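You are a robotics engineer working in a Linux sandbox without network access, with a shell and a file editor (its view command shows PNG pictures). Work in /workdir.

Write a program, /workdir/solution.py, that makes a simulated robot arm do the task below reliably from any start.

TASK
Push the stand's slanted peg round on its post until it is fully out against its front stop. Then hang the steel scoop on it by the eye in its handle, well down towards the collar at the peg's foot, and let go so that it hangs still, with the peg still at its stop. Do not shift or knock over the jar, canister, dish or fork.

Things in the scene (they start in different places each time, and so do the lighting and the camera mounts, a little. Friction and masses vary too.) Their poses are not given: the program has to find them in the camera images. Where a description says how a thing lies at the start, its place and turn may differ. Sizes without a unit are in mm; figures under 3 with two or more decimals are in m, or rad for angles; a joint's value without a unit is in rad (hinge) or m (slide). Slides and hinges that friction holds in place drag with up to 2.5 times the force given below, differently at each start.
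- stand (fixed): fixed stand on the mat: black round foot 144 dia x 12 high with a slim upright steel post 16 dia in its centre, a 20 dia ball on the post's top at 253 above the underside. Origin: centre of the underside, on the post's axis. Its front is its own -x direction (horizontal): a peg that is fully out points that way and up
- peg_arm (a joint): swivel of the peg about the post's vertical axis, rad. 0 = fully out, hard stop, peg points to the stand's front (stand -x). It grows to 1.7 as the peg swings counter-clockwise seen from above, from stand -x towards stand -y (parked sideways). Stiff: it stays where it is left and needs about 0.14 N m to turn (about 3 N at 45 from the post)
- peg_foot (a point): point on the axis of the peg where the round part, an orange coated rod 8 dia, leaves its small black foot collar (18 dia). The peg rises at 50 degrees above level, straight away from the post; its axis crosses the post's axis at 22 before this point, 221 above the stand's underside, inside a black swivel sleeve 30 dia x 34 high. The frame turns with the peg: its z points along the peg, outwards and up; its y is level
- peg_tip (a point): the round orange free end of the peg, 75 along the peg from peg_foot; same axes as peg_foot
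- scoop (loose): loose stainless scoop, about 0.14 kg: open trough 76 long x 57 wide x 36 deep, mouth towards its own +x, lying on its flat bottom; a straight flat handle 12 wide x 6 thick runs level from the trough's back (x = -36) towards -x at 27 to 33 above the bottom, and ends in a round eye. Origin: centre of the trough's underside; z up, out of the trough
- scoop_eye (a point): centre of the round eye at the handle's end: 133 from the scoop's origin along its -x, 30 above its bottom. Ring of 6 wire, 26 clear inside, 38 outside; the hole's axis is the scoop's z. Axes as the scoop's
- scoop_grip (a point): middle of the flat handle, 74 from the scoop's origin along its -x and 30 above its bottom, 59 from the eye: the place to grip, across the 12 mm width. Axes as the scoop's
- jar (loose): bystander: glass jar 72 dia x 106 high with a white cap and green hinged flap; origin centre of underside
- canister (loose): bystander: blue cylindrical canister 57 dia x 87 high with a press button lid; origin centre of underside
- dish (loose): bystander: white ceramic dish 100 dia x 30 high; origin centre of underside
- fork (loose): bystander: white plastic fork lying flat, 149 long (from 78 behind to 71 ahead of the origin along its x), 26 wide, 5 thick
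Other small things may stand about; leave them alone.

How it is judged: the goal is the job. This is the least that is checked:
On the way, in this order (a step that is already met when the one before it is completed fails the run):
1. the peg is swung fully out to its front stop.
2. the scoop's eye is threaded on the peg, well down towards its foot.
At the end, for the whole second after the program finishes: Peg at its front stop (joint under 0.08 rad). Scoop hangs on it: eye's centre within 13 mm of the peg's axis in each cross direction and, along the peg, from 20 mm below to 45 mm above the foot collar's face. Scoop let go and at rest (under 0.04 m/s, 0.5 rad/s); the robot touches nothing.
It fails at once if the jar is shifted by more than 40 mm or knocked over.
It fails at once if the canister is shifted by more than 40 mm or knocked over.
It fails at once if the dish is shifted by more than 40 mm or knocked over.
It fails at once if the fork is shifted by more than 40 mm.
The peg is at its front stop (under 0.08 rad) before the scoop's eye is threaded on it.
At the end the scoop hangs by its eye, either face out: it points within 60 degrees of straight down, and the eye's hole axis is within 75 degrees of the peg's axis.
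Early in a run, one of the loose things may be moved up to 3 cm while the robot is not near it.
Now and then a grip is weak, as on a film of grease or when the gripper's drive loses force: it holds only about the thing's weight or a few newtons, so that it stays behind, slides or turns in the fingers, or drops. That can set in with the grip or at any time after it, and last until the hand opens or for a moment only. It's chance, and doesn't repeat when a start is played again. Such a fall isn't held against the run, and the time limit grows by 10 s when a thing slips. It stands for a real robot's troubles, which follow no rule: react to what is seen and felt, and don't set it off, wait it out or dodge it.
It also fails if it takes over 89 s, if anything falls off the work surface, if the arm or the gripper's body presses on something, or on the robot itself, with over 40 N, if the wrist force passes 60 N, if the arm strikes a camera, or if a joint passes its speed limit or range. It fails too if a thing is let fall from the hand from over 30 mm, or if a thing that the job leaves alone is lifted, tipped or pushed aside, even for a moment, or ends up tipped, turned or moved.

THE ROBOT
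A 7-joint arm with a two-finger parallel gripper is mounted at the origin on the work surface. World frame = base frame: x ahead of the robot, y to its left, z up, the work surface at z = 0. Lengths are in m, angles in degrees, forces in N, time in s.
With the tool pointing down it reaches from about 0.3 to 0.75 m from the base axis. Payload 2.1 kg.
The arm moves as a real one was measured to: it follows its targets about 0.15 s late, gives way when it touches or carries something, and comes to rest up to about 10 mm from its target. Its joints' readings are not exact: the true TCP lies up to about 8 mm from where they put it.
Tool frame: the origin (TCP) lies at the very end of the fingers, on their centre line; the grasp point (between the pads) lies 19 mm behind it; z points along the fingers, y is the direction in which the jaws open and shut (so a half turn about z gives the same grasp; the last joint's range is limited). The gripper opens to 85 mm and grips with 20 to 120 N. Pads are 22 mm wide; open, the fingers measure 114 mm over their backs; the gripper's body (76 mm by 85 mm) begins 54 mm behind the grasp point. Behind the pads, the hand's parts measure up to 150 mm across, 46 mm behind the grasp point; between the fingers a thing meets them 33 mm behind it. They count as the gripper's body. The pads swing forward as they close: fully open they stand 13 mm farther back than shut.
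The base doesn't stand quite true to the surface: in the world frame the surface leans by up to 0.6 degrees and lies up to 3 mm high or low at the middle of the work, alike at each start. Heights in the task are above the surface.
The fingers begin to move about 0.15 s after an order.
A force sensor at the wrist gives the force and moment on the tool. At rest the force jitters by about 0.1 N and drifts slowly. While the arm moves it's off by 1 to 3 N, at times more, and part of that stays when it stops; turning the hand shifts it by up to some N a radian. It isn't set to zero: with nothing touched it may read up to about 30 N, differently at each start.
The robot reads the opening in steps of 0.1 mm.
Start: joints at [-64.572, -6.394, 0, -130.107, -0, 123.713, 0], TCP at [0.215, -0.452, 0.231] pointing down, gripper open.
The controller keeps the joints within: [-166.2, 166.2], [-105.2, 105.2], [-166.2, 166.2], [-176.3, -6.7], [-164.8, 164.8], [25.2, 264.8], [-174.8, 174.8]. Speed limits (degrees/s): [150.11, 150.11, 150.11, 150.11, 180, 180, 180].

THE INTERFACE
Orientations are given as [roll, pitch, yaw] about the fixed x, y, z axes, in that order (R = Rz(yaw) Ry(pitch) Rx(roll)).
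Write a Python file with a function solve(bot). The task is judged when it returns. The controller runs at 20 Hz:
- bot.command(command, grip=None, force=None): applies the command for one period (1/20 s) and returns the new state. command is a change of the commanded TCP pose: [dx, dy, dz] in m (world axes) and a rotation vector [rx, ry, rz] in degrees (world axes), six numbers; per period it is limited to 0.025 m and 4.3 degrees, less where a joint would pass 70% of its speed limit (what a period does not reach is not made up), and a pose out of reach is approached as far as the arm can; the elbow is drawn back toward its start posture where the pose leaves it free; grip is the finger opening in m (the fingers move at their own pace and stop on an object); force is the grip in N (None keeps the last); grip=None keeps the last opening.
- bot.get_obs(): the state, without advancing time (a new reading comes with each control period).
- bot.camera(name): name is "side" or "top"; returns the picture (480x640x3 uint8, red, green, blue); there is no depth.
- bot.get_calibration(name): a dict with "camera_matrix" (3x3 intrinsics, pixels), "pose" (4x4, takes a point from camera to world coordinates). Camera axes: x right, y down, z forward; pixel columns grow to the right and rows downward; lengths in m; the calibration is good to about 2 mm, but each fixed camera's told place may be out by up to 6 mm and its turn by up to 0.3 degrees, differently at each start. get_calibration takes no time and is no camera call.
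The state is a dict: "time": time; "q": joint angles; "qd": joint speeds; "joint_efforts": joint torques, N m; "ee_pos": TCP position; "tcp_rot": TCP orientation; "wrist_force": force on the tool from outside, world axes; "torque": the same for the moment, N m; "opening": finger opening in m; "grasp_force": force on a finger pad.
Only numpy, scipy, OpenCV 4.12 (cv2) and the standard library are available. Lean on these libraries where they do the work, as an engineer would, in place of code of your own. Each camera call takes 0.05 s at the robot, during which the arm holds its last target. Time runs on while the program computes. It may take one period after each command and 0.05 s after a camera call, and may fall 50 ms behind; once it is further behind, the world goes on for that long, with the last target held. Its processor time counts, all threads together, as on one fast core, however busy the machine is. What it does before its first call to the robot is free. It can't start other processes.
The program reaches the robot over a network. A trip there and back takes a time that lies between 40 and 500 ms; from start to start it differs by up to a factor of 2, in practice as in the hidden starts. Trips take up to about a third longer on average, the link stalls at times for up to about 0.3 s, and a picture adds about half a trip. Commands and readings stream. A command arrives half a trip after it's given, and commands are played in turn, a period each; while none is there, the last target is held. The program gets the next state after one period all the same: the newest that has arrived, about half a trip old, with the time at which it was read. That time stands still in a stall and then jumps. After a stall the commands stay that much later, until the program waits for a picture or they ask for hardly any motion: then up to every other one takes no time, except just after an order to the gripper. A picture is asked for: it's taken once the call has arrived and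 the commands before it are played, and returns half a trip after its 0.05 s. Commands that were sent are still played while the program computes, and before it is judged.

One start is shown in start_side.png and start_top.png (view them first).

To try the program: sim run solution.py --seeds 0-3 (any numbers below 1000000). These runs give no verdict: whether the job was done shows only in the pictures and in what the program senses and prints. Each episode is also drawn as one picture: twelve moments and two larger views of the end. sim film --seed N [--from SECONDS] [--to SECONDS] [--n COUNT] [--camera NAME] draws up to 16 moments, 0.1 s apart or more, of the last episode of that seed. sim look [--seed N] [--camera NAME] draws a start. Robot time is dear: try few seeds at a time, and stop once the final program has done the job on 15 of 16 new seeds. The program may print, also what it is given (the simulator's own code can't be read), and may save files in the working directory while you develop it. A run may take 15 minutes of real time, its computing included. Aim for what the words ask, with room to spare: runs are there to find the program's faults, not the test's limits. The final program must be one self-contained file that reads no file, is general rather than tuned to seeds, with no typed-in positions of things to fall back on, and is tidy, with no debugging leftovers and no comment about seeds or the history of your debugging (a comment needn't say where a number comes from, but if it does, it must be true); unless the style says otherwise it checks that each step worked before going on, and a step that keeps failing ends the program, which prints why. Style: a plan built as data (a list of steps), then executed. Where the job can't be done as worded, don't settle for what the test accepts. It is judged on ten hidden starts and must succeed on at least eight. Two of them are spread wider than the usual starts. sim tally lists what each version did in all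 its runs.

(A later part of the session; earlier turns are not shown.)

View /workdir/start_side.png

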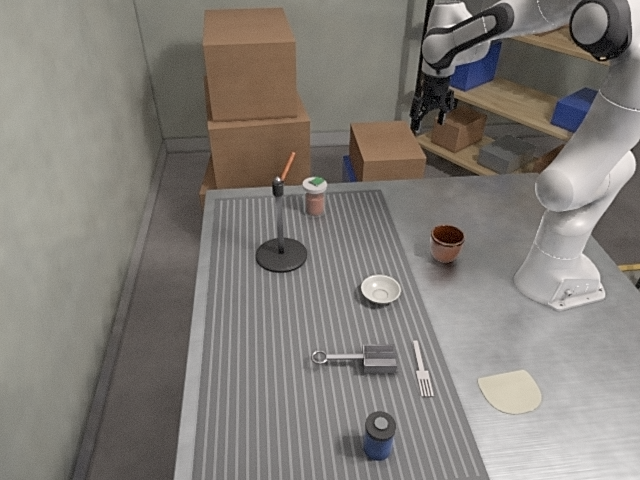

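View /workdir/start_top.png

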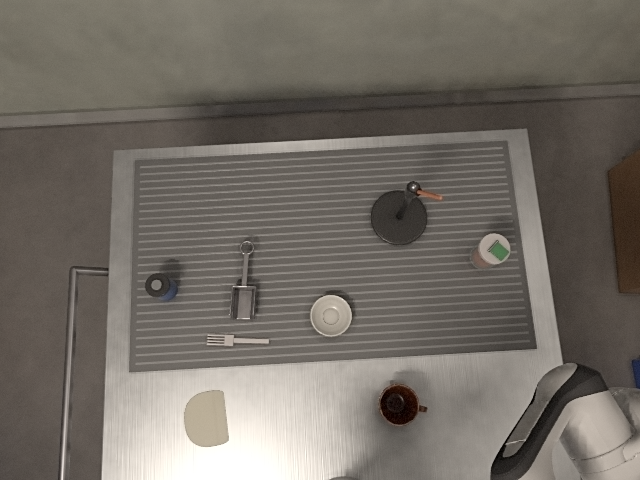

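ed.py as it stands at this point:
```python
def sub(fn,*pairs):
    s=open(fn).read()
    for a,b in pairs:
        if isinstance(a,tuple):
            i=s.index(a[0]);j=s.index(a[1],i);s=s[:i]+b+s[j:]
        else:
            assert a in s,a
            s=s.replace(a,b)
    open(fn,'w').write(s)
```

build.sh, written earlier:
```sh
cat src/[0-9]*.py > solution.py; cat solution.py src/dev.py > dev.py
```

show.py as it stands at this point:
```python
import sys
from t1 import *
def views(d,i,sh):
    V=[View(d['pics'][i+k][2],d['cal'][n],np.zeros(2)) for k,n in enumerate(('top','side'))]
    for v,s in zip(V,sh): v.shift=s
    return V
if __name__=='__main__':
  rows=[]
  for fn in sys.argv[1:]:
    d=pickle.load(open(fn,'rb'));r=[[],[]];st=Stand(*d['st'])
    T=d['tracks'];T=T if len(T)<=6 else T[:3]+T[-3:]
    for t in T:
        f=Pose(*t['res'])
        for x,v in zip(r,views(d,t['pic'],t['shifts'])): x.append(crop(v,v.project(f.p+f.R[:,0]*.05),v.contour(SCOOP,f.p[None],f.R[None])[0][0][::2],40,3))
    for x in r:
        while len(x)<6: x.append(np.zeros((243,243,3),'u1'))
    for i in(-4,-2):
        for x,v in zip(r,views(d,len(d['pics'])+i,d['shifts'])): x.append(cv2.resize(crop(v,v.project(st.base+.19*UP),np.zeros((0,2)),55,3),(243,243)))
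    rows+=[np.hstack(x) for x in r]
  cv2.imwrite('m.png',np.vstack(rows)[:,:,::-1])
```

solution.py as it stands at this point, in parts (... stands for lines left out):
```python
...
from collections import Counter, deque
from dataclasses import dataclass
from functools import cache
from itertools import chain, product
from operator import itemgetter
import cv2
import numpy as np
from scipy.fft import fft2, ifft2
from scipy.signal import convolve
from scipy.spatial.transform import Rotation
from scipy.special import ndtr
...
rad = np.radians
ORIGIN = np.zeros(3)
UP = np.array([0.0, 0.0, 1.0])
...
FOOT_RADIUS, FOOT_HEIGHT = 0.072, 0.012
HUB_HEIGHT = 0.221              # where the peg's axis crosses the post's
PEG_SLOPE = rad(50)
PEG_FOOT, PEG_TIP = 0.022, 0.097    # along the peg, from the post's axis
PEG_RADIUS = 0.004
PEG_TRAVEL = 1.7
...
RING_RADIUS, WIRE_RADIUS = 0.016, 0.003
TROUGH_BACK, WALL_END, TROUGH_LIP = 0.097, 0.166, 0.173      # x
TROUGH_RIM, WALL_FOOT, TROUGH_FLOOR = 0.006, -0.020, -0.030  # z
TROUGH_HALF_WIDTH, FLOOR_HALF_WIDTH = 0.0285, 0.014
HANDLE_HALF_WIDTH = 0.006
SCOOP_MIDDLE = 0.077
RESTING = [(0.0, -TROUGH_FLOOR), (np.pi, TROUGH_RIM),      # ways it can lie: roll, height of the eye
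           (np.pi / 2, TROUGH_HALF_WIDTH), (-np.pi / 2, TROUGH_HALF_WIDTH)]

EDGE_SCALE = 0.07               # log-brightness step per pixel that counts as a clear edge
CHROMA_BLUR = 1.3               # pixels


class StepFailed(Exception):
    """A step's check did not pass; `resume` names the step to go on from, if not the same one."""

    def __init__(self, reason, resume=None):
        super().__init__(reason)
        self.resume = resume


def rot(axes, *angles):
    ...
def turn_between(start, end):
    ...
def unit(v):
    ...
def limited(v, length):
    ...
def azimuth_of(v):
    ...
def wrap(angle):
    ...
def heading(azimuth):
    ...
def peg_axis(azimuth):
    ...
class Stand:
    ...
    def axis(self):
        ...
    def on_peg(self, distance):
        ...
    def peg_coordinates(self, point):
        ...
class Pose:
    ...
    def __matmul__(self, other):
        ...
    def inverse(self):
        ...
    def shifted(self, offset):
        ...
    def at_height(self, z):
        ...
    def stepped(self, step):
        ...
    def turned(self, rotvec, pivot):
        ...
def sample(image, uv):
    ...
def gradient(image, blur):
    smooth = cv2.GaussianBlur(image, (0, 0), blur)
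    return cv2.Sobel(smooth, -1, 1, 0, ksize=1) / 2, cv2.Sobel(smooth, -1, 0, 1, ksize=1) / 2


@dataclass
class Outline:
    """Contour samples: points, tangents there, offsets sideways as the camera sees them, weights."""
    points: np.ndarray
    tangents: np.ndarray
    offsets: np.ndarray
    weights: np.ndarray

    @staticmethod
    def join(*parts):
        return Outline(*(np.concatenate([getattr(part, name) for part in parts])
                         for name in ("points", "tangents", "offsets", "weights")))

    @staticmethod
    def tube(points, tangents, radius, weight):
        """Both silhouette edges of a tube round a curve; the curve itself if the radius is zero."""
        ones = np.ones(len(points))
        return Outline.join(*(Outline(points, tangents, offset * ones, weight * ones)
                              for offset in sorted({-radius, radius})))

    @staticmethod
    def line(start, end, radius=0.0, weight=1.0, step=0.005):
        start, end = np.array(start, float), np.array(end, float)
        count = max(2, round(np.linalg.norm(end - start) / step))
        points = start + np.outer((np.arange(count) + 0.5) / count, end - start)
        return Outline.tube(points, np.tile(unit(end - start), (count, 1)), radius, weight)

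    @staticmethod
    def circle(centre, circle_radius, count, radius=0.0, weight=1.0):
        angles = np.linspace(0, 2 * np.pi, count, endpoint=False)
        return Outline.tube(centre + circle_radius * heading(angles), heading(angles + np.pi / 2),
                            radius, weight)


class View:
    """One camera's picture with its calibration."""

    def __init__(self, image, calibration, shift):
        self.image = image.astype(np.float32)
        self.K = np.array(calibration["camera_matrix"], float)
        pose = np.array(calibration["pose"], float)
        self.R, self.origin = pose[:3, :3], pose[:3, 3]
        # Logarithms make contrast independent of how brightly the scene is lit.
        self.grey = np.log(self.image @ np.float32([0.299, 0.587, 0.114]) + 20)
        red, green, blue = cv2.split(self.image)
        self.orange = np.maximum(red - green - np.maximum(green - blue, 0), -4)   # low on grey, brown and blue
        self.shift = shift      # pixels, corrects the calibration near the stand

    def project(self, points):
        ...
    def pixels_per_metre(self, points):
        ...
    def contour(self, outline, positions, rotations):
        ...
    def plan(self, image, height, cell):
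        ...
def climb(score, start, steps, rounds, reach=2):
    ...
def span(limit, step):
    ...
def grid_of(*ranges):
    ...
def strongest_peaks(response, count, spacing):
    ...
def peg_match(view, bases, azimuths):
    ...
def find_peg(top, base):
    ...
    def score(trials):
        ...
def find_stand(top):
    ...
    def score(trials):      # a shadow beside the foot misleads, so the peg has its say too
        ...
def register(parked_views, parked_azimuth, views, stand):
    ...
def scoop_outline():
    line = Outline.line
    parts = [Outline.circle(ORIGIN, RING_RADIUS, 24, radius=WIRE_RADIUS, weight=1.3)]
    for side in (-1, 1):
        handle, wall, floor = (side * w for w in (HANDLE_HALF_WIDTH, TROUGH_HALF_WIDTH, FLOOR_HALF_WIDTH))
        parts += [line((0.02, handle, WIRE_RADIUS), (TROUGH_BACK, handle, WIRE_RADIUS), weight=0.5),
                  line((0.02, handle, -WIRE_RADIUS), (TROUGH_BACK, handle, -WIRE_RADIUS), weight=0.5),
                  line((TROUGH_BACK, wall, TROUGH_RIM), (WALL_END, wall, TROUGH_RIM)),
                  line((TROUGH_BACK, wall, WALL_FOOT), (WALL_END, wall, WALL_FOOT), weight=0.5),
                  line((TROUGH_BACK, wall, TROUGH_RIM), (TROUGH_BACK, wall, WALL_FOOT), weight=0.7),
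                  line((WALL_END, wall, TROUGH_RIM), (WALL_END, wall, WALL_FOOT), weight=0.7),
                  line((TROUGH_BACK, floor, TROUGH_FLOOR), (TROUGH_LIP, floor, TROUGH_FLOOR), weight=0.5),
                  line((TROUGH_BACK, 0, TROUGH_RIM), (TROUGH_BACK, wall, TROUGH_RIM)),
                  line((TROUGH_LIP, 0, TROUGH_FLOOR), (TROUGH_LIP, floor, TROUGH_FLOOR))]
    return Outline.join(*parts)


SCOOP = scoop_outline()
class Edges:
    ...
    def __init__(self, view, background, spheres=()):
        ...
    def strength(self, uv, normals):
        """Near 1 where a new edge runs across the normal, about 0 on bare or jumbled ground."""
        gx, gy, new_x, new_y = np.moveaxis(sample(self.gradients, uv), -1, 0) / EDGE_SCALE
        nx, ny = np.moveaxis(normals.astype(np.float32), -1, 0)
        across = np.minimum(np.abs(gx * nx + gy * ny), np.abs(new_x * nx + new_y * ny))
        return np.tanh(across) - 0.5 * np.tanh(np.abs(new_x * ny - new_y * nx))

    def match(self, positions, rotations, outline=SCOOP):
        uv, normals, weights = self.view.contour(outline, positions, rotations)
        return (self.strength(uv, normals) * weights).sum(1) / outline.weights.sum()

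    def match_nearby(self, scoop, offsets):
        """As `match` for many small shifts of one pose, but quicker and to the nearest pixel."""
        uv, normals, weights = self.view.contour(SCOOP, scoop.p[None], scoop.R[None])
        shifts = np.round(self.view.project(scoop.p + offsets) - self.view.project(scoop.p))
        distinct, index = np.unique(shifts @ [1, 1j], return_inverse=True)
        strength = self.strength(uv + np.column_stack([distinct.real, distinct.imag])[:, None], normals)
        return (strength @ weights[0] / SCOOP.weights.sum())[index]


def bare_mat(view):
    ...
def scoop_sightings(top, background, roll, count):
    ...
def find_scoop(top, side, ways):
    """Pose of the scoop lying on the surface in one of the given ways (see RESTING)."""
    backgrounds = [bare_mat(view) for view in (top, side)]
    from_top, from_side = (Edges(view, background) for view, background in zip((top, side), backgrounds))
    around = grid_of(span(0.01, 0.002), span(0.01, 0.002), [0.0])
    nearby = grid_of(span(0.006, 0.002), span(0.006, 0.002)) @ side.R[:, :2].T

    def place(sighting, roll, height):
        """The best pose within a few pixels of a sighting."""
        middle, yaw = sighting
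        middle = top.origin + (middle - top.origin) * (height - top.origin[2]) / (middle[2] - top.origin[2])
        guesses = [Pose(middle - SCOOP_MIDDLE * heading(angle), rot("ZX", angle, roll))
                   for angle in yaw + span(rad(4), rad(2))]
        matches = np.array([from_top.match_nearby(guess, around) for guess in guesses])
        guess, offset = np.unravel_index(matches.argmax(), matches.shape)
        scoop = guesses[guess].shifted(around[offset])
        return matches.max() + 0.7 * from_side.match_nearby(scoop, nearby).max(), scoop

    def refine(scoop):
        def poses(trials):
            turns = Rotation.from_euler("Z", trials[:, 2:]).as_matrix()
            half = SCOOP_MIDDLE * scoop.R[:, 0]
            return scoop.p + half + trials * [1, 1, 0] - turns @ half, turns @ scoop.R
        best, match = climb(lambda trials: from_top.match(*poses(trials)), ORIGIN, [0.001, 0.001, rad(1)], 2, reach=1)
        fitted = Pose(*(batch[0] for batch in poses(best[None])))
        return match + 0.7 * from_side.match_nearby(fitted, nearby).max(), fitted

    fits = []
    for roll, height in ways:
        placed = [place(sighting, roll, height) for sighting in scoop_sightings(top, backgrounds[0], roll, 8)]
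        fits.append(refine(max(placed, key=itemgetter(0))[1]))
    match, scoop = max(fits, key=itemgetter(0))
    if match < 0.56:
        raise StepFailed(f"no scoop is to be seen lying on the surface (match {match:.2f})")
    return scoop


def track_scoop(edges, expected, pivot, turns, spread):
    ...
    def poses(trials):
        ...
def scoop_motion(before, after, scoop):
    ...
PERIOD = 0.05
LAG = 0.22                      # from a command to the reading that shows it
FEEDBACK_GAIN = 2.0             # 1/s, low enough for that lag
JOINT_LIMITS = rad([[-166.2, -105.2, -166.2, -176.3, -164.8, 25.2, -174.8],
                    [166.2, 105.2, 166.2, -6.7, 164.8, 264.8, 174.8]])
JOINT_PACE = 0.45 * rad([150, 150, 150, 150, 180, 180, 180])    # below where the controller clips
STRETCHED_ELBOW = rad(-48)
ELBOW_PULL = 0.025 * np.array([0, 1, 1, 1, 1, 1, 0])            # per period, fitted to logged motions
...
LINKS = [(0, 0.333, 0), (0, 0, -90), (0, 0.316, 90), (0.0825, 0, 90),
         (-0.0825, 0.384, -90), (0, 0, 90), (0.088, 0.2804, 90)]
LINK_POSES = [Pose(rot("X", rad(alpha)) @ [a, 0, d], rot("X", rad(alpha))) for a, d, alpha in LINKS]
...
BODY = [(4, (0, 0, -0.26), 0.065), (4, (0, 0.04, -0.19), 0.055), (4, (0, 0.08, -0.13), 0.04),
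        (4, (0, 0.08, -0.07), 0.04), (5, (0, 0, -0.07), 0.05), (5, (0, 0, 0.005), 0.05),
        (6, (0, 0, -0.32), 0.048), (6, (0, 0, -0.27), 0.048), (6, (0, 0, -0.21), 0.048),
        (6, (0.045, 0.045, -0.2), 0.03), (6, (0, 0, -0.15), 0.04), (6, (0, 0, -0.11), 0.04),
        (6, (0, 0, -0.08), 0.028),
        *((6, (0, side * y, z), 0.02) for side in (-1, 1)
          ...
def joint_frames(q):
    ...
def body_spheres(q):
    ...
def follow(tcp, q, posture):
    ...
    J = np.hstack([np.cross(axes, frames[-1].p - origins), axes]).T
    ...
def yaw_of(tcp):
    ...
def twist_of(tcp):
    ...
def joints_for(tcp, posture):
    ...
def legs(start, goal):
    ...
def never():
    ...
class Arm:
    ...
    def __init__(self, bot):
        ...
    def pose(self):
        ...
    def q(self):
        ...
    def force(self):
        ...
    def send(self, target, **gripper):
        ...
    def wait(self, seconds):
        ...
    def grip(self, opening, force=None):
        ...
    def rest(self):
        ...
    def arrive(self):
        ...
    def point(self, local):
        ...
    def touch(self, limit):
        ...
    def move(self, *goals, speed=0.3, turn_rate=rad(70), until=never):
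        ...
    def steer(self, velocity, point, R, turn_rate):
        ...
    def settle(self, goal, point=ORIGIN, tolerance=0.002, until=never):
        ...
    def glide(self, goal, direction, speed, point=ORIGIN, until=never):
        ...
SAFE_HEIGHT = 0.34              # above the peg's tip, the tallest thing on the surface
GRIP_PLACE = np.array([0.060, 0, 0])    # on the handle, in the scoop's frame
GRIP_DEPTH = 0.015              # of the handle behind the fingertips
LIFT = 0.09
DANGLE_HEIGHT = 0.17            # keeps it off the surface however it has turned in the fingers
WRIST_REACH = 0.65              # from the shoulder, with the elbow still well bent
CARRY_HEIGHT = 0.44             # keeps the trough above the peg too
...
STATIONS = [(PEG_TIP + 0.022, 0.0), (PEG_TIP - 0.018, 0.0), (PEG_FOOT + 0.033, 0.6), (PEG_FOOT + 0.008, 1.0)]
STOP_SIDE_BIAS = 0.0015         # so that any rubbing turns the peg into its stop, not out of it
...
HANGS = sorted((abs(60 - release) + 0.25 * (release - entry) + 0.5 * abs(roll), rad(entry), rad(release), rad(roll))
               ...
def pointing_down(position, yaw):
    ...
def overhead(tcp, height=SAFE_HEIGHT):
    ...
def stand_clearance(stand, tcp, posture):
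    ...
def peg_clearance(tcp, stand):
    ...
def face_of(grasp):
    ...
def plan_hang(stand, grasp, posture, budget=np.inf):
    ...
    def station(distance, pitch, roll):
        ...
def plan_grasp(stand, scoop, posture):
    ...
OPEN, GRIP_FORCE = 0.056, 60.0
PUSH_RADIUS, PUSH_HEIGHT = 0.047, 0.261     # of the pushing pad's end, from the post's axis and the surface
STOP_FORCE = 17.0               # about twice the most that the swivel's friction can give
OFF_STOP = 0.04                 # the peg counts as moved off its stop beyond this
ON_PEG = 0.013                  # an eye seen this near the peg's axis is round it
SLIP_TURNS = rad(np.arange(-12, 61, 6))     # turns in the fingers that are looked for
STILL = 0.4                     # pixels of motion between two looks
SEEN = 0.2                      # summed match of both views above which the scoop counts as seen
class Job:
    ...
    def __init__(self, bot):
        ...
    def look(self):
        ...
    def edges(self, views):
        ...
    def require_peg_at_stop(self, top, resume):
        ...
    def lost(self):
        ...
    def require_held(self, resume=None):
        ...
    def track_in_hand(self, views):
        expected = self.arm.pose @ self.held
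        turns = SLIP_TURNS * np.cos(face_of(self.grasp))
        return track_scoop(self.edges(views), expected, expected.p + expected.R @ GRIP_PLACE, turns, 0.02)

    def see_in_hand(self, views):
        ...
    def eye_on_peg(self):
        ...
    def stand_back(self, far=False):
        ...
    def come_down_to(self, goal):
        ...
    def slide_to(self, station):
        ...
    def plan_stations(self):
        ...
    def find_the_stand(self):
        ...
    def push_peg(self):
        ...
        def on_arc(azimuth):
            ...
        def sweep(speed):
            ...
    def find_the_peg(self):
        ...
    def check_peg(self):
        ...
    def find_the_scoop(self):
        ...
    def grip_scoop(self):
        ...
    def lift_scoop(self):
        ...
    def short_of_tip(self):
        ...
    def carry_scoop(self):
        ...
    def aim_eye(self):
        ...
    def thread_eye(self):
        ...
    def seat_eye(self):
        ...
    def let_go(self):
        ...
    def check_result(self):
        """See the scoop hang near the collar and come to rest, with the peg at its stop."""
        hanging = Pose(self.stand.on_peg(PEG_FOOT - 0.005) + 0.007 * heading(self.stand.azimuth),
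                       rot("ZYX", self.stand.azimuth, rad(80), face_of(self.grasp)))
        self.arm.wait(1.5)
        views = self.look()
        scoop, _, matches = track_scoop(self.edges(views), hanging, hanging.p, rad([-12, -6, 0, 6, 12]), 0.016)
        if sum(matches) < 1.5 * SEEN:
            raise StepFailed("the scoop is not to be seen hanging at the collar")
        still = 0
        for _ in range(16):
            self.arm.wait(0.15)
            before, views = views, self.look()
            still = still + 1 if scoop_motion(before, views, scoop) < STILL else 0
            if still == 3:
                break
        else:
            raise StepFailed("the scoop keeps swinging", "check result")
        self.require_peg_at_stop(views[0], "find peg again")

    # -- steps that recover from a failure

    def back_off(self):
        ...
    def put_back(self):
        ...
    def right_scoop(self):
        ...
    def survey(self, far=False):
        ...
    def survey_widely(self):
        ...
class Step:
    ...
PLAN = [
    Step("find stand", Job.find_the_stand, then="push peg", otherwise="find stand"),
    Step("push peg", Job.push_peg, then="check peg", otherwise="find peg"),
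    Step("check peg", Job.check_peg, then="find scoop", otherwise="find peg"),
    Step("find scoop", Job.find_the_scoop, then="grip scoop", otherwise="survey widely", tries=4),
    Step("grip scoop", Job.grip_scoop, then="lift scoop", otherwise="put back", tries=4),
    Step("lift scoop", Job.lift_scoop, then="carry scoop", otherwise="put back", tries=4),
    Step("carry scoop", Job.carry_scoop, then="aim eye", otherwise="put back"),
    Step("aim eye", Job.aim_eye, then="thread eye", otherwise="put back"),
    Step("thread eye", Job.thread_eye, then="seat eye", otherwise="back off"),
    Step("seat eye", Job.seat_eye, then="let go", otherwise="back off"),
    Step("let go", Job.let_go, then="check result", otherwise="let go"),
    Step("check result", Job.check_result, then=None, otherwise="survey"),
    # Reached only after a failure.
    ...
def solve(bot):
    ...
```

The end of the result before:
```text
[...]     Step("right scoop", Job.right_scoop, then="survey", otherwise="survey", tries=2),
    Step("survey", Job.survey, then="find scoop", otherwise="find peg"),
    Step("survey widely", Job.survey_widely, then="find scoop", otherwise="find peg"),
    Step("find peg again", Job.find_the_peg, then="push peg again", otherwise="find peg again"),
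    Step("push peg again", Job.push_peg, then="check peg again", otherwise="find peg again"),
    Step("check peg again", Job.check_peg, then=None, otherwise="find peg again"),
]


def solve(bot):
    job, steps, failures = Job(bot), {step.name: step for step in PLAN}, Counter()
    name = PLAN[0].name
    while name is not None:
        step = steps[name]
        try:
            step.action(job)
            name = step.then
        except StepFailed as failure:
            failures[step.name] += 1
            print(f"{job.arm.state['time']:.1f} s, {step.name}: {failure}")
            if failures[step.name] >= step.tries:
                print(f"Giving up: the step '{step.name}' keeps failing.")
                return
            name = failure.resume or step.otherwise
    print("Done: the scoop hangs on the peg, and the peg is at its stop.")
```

```bash
cd /workdir; python - <<'E'
from ed import sub
sub('src/00_head.py',("`resume` names the step to go on from, if not the same one.","`resume` overrides the step that the plan would go on from."))
sub('src/10_vision.py',
(("    @staticmethod\n    def tube","class View"),'''    @staticmethod
    def line(start, end, weight=1.0):
        start, end = np.array(start, float), np.array(end, float)
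        count = max(2, round(np.linalg.norm(end - start) / 0.005))
        return Outline(start + np.outer((np.arange(count) + 0.5) / count, end - start),
                       np.tile(unit(end - start), (count, 1)), np.zeros(count), np.full(count, weight))

    @staticmethod
    def ring(offset, weight):
        """The inner or outer silhouette edge of the eye's wire."""
        angles = np.linspace(0, 2 * np.pi, 24, endpoint=False)
        return Outline(RING_RADIUS * heading(angles), heading(angles + np.pi / 2),
                       np.full(len(angles), offset), np.full(len(angles), weight))


'''),
("[Outline.circle(ORIGIN, RING_RADIUS, 24, radius=WIRE_RADIUS, weight=1.3)]","[Outline.ring(offset, weight=1.3) for offset in (-WIRE_RADIUS, WIRE_RADIUS)]"),
("self.image","image"),
("    def match(self, positions, rotations, outline=SCOOP):\n        uv, normals, weights = self.view.contour(outline,","    def match(self, positions, rotations):\n        \"\"\"How well the scoop's outline lies on the edges at each of several poses.\"\"\"\n        uv, normals, weights = self.view.contour(SCOOP,"),("/ outline.weights.sum()","/ SCOOP.weights.sum()"),
("        fits.append(refine(max(placed, key=itemgetter(0))[1]))\n","        match, scoop = refine(max(placed, key=itemgetter(0))[1])\n        fits.append((match - 0.04 * (roll != 0), scoop))    # upright wins a close call\n"),("match < 0.56","match < 0.53"))
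sub('src/40_steps.py',("turns, 0.02)","turns, 0.022)"),
('''        self.require_peg_at_stop(views[0], "find peg again")
''','''        self.require_peg_at_stop(views[0], "find peg again")
        along, off_axis = self.stand.peg_coordinates(scoop.p)
        print(f"The eye is seen {1000 * (along - PEG_FOOT):+.0f} mm along the peg from the collar's face "
              f"and {1000 * off_axis:.0f} mm off its axis.")
'''))
sub('show.py',("    for v,s in zip(V,sh): v.shift=s","    for k,(v,s) in enumerate(zip(V,sh)): v.shift=s;v.image=d['pics'][i+k][2].astype('f4')"))
E
sh build.sh; sed -n '340,345p;470,720p' solution.py | head -270 | awk 'length>120{print "LONG",$0}'; awk 'length>120{print FILENAME":"FNR}' solution.py; grep -n -i "debug\|seed" solution.py; sim run solution.py --seeds 100-107
```

```text
seed 100: ran (46.74 s, 1.52 s of it while the program computed)
  peaks (forces smoothed over 0.04 s; joint_speed as a share of its limit): {'wrist_N': 22.23, 'joint_speed': 0.42}
  printed:
    The eye is seen -11 mm along the peg from the collar's face and 4 mm off its axis.
    Done: the scoop hangs on the peg, and the peg is at its stop.
seed 101: ran (45.53 s, 1.34 s of it while the program computed)
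  peaks (forces smoothed over 0.04 s; joint_speed as a share of its limit): {'wrist_N': 23.96, 'joint_speed': 0.38}
  printed:
    The eye is seen -4 mm along the peg from the collar's face and 7 mm off its axis.
    Done: the scoop hangs on the peg, and the peg is at its stop.
seed 102: ran (42.15 s, 1.3 s of it while the program computed)
  peaks (forces smoothed over 0.04 s; joint_speed as a share of its limit): {'wrist_N': 22.74, 'joint_speed': 0.4}
  printed:
    The eye is seen -2 mm along the peg from the collar's face and 5 mm off its axis.
    Done: the scoop hangs on the peg, and the peg is at its stop.
seed 103: ran (44.78 s, 1.25 s of it while the program computed)
  peaks (forces smoothed over 0.04 s; joint_speed as a share of its limit): {'wrist_N': 22.19, 'joint_speed': 0.38}
  printed:
    The eye is seen +0 mm along the peg from the collar's face and 9 mm off its axis.
    Done: the scoop hangs on the peg, and the peg is at its stop.
seed 104: ran (47.56 s, 1.02 s of it while the program computed)
  peaks (forces smoothed over 0.04 s; joint_speed as a share of its limit): {'wrist_N': 26.94, 'joint_speed': 0.4}
  printed:
    The eye is seen -8 mm along the peg from the collar's face and 5 mm off its axis.
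    Done: the scoop hangs on the peg, and the peg is at its stop.
seed 105: ran (43.68 s, 1.13 s of it while the program computed)
  peaks (forces smoothed over 0.04 s; joint_speed as a share of its limit): {'wrist_N': 21.55, 'joint_speed': 0.4}
  printed:
    The eye is seen -7 mm along the peg from the collar's face and 4 mm off its axis.
    Done: the scoop hangs on the peg, and the peg is at its stop.
seed 106: ran (44.65 s, 0.98 s of it while the program computed)
  peaks (forces smoothed over 0.04 s; joint_speed as a share of its limit): {'wrist_N': 26.67, 'joint_speed': 0.39}
  printed:
    The eye is seen -10 mm along the peg from the collar's face and 2 mm off its axis.
    Done: the scoop hangs on the peg, and the peg is at its stop.
seed 107: ran (46.03 s, 1.27 s of it while the program computed)
  peaks (forces smoothed over 0.04 s; joint_speed as a share of its limit): {'wrist_N': 21.49, 'joint_speed': 0.36}
  printed:
    The eye is seen -3 mm along the peg from the collar's face and 7 mm off its axis.
    Done: the scoop hangs on the peg, and the peg is at its stop.
seed 100 drawn, picture: /workdir/pics/film_49_100.png
seed 101 drawn, picture: /workdir/pics/film_49_101.png
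seed 102 drawn, picture: /workdir/pics/film_49_102.png
seed 103 drawn, picture: /workdir/pics/film_49_103.png
seed 104 drawn, picture: /workdir/pics/film_49_104.png
seed 105 drawn, picture: /workdir/pics/film_49_105.png
seed 106 drawn, picture: /workdir/pics/film_49_106.png
seed 107 drawn, picture: /workdir/pics/film_49_107.png
8 run
```

```bash
cd /workdir; sim run solution.py --seeds 108-115 | grep -v drawn; cat > ends.py <<'E'
import cv2,glob,sys,numpy as np
for name,rng in(('e1',range(100,108)),('e2',range(108,116))):
    T=[]
    for s in rng:
        im=cv2.imread(sorted(glob.glob('pics/film_*_%d.png'%s))[-1])[675:]
        a=np.hstack([im[90:390,80:520],im[110:410,740:1080]]).astype('f4');a[:,440:]*=110/a[:,440:].mean();a=np.clip(a,0,255).astype('u1')
        a=cv2.resize(a,None,fx=1.25,fy=1.25,interpolation=cv2.INTER_CUBIC);cv2.putText(a,str(s),(5,20),0,.7,(0,255,255),2);T.append(a)
    cv2.imwrite(name+'.png',np.vstack([np.hstack(T[i:i+2]) for i in range(0,8,2)]))
E
python ends.py
```

View /workdir/e1.png

View /workdir/e2.png

```text
seed 108: ran (53.31 s, 1.57 s of it while the program computed)
  peaks (forces smoothed over 0.04 s; joint_speed as a share of its limit): {'wrist_N': 24.77, 'joint_speed': 0.39}
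  printed:
    19.8 s, grip scoop: the grip is weak
    The eye is seen -7 mm along the peg from the collar's face and 8 mm off its axis.
    Done: the scoop hangs on the peg, and the peg is at its stop.
seed 109: ran (45.38 s, 1.12 s of it while the program computed)
  peaks (forces smoothed over 0.04 s; joint_speed as a share of its limit): {'wrist_N': 26.06, 'joint_speed': 0.4}
  printed:
    The eye is seen -2 mm along the peg from the collar's face and 12 mm off its axis.
    Done: the scoop hangs on the peg, and the peg is at its stop.
seed 110: ran (41.26 s, 1.23 s of it while the program computed)
  peaks (forces smoothed over 0.04 s; joint_speed as a share of its limit): {'wrist_N': 19.81, 'joint_speed': 0.38}
  printed:
    The eye is seen -10 mm along the peg from the collar's face and 5 mm off its axis.
    Done: the scoop hangs on the peg, and the peg is at its stop.
seed 111: ran (43.23 s, 1.26 s of it while the program computed)
  peaks (forces smoothed over 0.04 s; joint_speed as a share of its limit): {'wrist_N': 26.57, 'joint_speed': 0.37}
  printed:
    The eye is seen -2 mm along the peg from the collar's face and 11 mm off its axis.
    Done: the scoop hangs on the peg, and the peg is at its stop.
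seed 112: ran (46.61 s, 1.47 s of it while the program computed)
  peaks (forces smoothed over 0.04 s; joint_speed as a share of its limit): {'wrist_N': 30.69, 'joint_speed': 0.36}
  printed:
    The eye is seen -9 mm along the peg from the collar's face and 6 mm off its axis.
    Done: the scoop hangs on the peg, and the peg is at its stop.
seed 113: ran (41.79 s, 1.11 s of it while the program computed)
  peaks (forces smoothed over 0.04 s; joint_speed as a share of its limit): {'wrist_N': 21.36, 'joint_speed': 0.38}
  printed:
    The eye is seen -7 mm along the peg from the collar's face and 3 mm off its axis.
    Done: the scoop hangs on the peg, and the peg is at its stop.
seed 114: ran (42.08 s, 0.97 s of it while the program computed)
  peaks (forces smoothed over 0.04 s; joint_speed as a share of its limit): {'wrist_N': 22.06, 'joint_speed': 0.43}
  printed:
    The eye is seen -9 mm along the peg from the collar's face and 4 mm off its axis.
    Done: the scoop hangs on the peg, and the peg is at its stop.
seed 115: ran (43.8 s, 1.08 s of it while the program computed)
  peaks (forces smoothed over 0.04 s; joint_speed as a share of its limit): {'wrist_N': 20.93, 'joint_speed': 0.43}
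  printed:
    The eye is seen +1 mm along the peg from the collar's face and 11 mm off its axis.
    Done: the scoop hangs on the peg, and the peg is at its stop.
8 run
```

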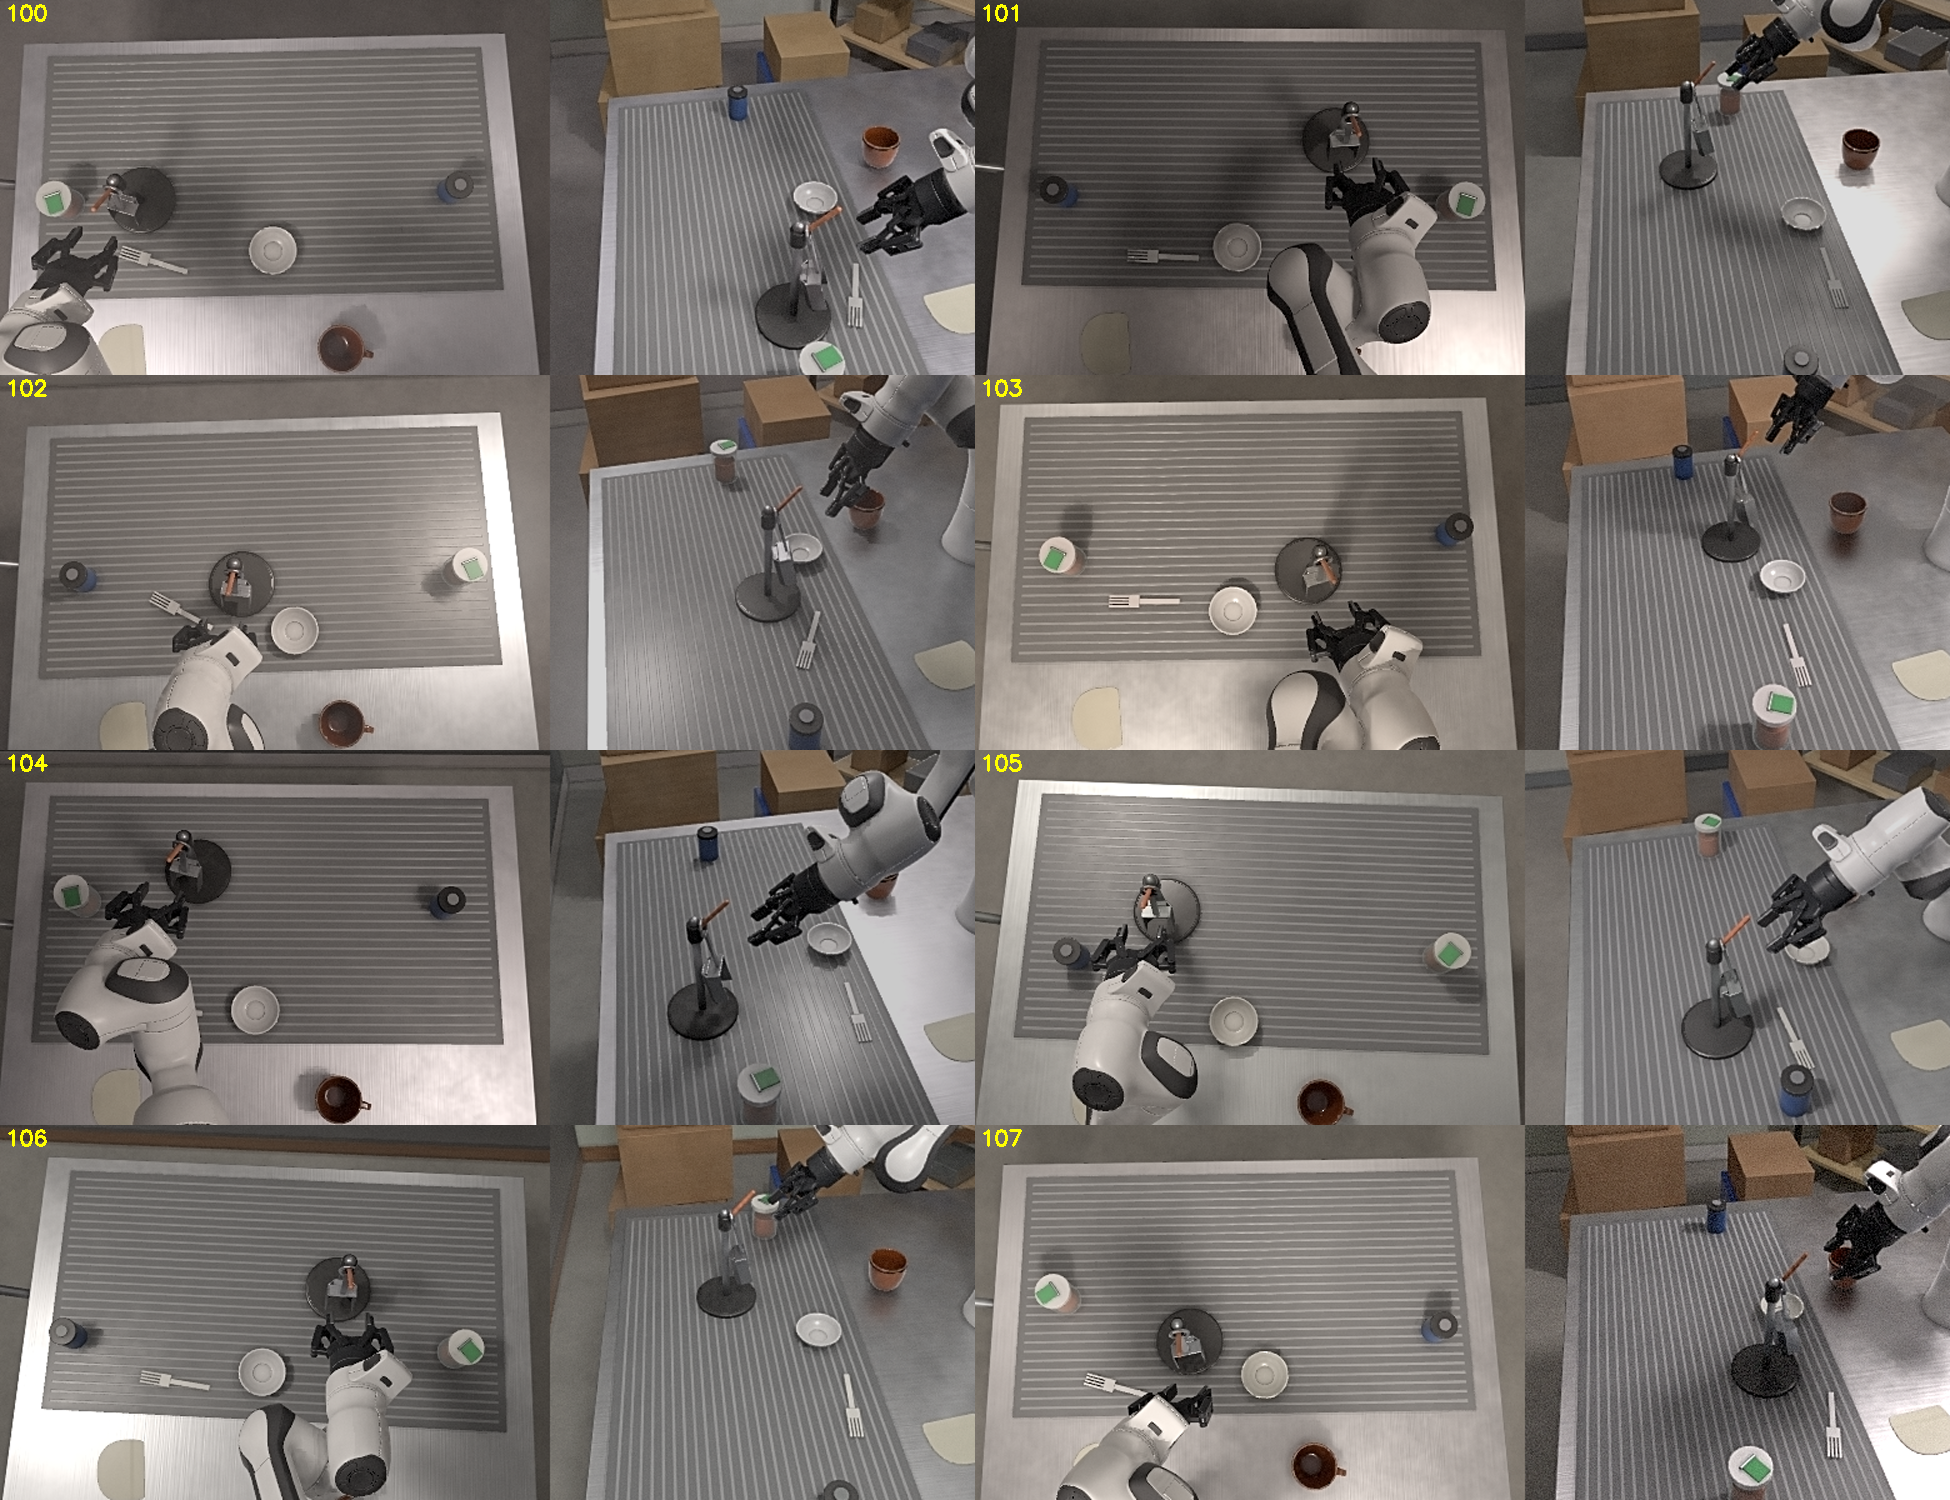

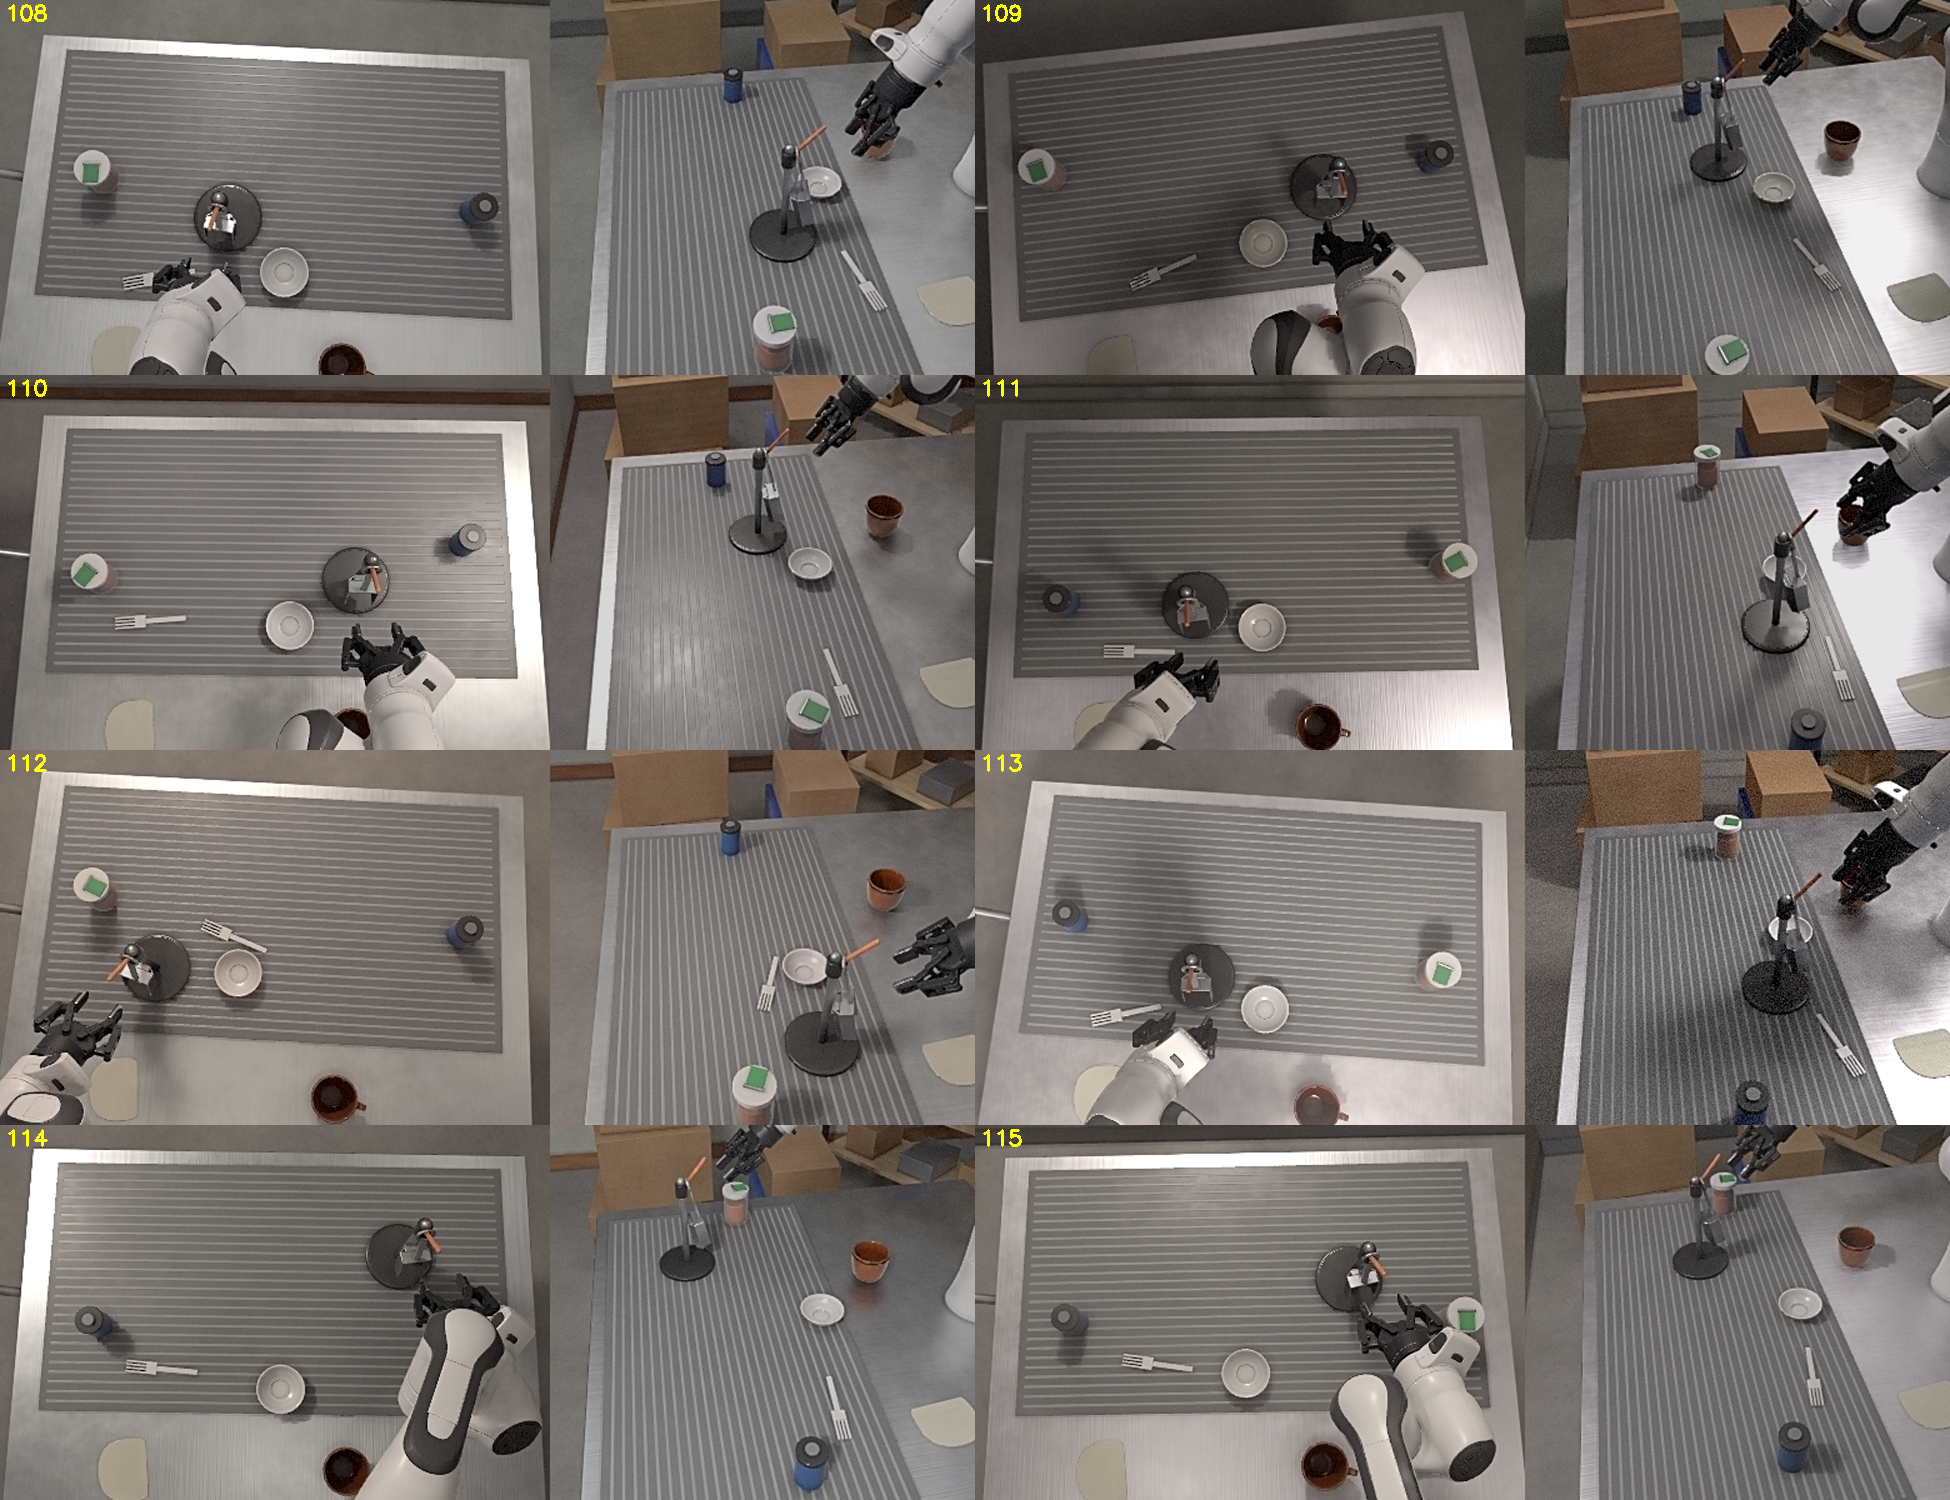

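```bash
cd /workdir && sim tally | tail -40; python3 -m py_compile solution.py && wc -l solution.py; grep -nE "^(import|from) |open\(|seed" solution.py; sha1sum solution.py; ls -l solution.py
```

```text
versions 1-6: 27 runs
version 7, h2.py: 2 runs, on seeds 5,7; peak wrist force 24 N, highest fall 52 mm, largest shift of a thing to be left alone 0 mm
version 8, h3.py: 2 runs, on seeds 8,10; peak wrist force 26 N, highest fall 299 mm, largest shift of a thing to be left alone 26 mm
version 9, h1.py: 1 runs, on seeds 7; peak wrist force 22 N, highest fall 34 mm, largest shift of a thing to be left alone 0 mm
version 10, h2.py: 2 runs, on seeds 11-12; peak wrist force 26 N, highest fall 3 mm, largest shift of a thing to be left alone 0 mm
version 11, h3.py: 1 runs, on seeds 13; peak wrist force 21 N, highest fall 8 mm, largest shift of a thing to be left alone 0 mm
version 12, h1.py: 1 runs, on seeds 12; peak wrist force 24 N, highest fall 0 mm, largest shift of a thing to be left alone 0 mm
version 13, h2.py: 1 runs, on seeds 14; peak wrist force 36 N, highest fall 0 mm, largest shift of a thing to be left alone 0 mm
version 14, h3.py: 1 runs, on seeds 15; peak wrist force 24 N, highest fall 2 mm, largest shift of a thing to be left alone 21 mm
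version 15, h4.py: 1 runs, on seeds 3; peak wrist force 45 N, highest fall 0 mm, largest shift of a thing to be left alone 0 mm
version 16, h2.py: 1 runs, on seeds 14; peak wrist force 20 N, highest fall 0 mm, largest shift of a thing to be left alone 0 mm
version 17, h5.py: 1 runs, on seeds 3; peak wrist force 22 N, highest fall 1 mm, largest shift of a thing to be left alone 1 mm
version 18, solution.py as it stands: 16 runs, on seeds 100-115; peak wrist force 31 N, highest fall 1 mm, largest shift of a thing to be left alone 0 mm
1205 solution.py
5:from collections import Counter, deque
6:from dataclasses import dataclass
7:from functools import cache
8:from itertools import chain, product
9:from operator import itemgetter
11:import cv2
12:import numpy as np
13:from scipy.fft import fft2, ifft2
14:from scipy.signal import convolve
15:from scipy.spatial.transform import Rotation
16:from scipy.special import ndtr
cdb151b3ac0ac12ccfc4a8df5ec61aa8df4c23b2  solution.py
-rw-r--r-- 1 agent agent 57645 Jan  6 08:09 solution.py
```

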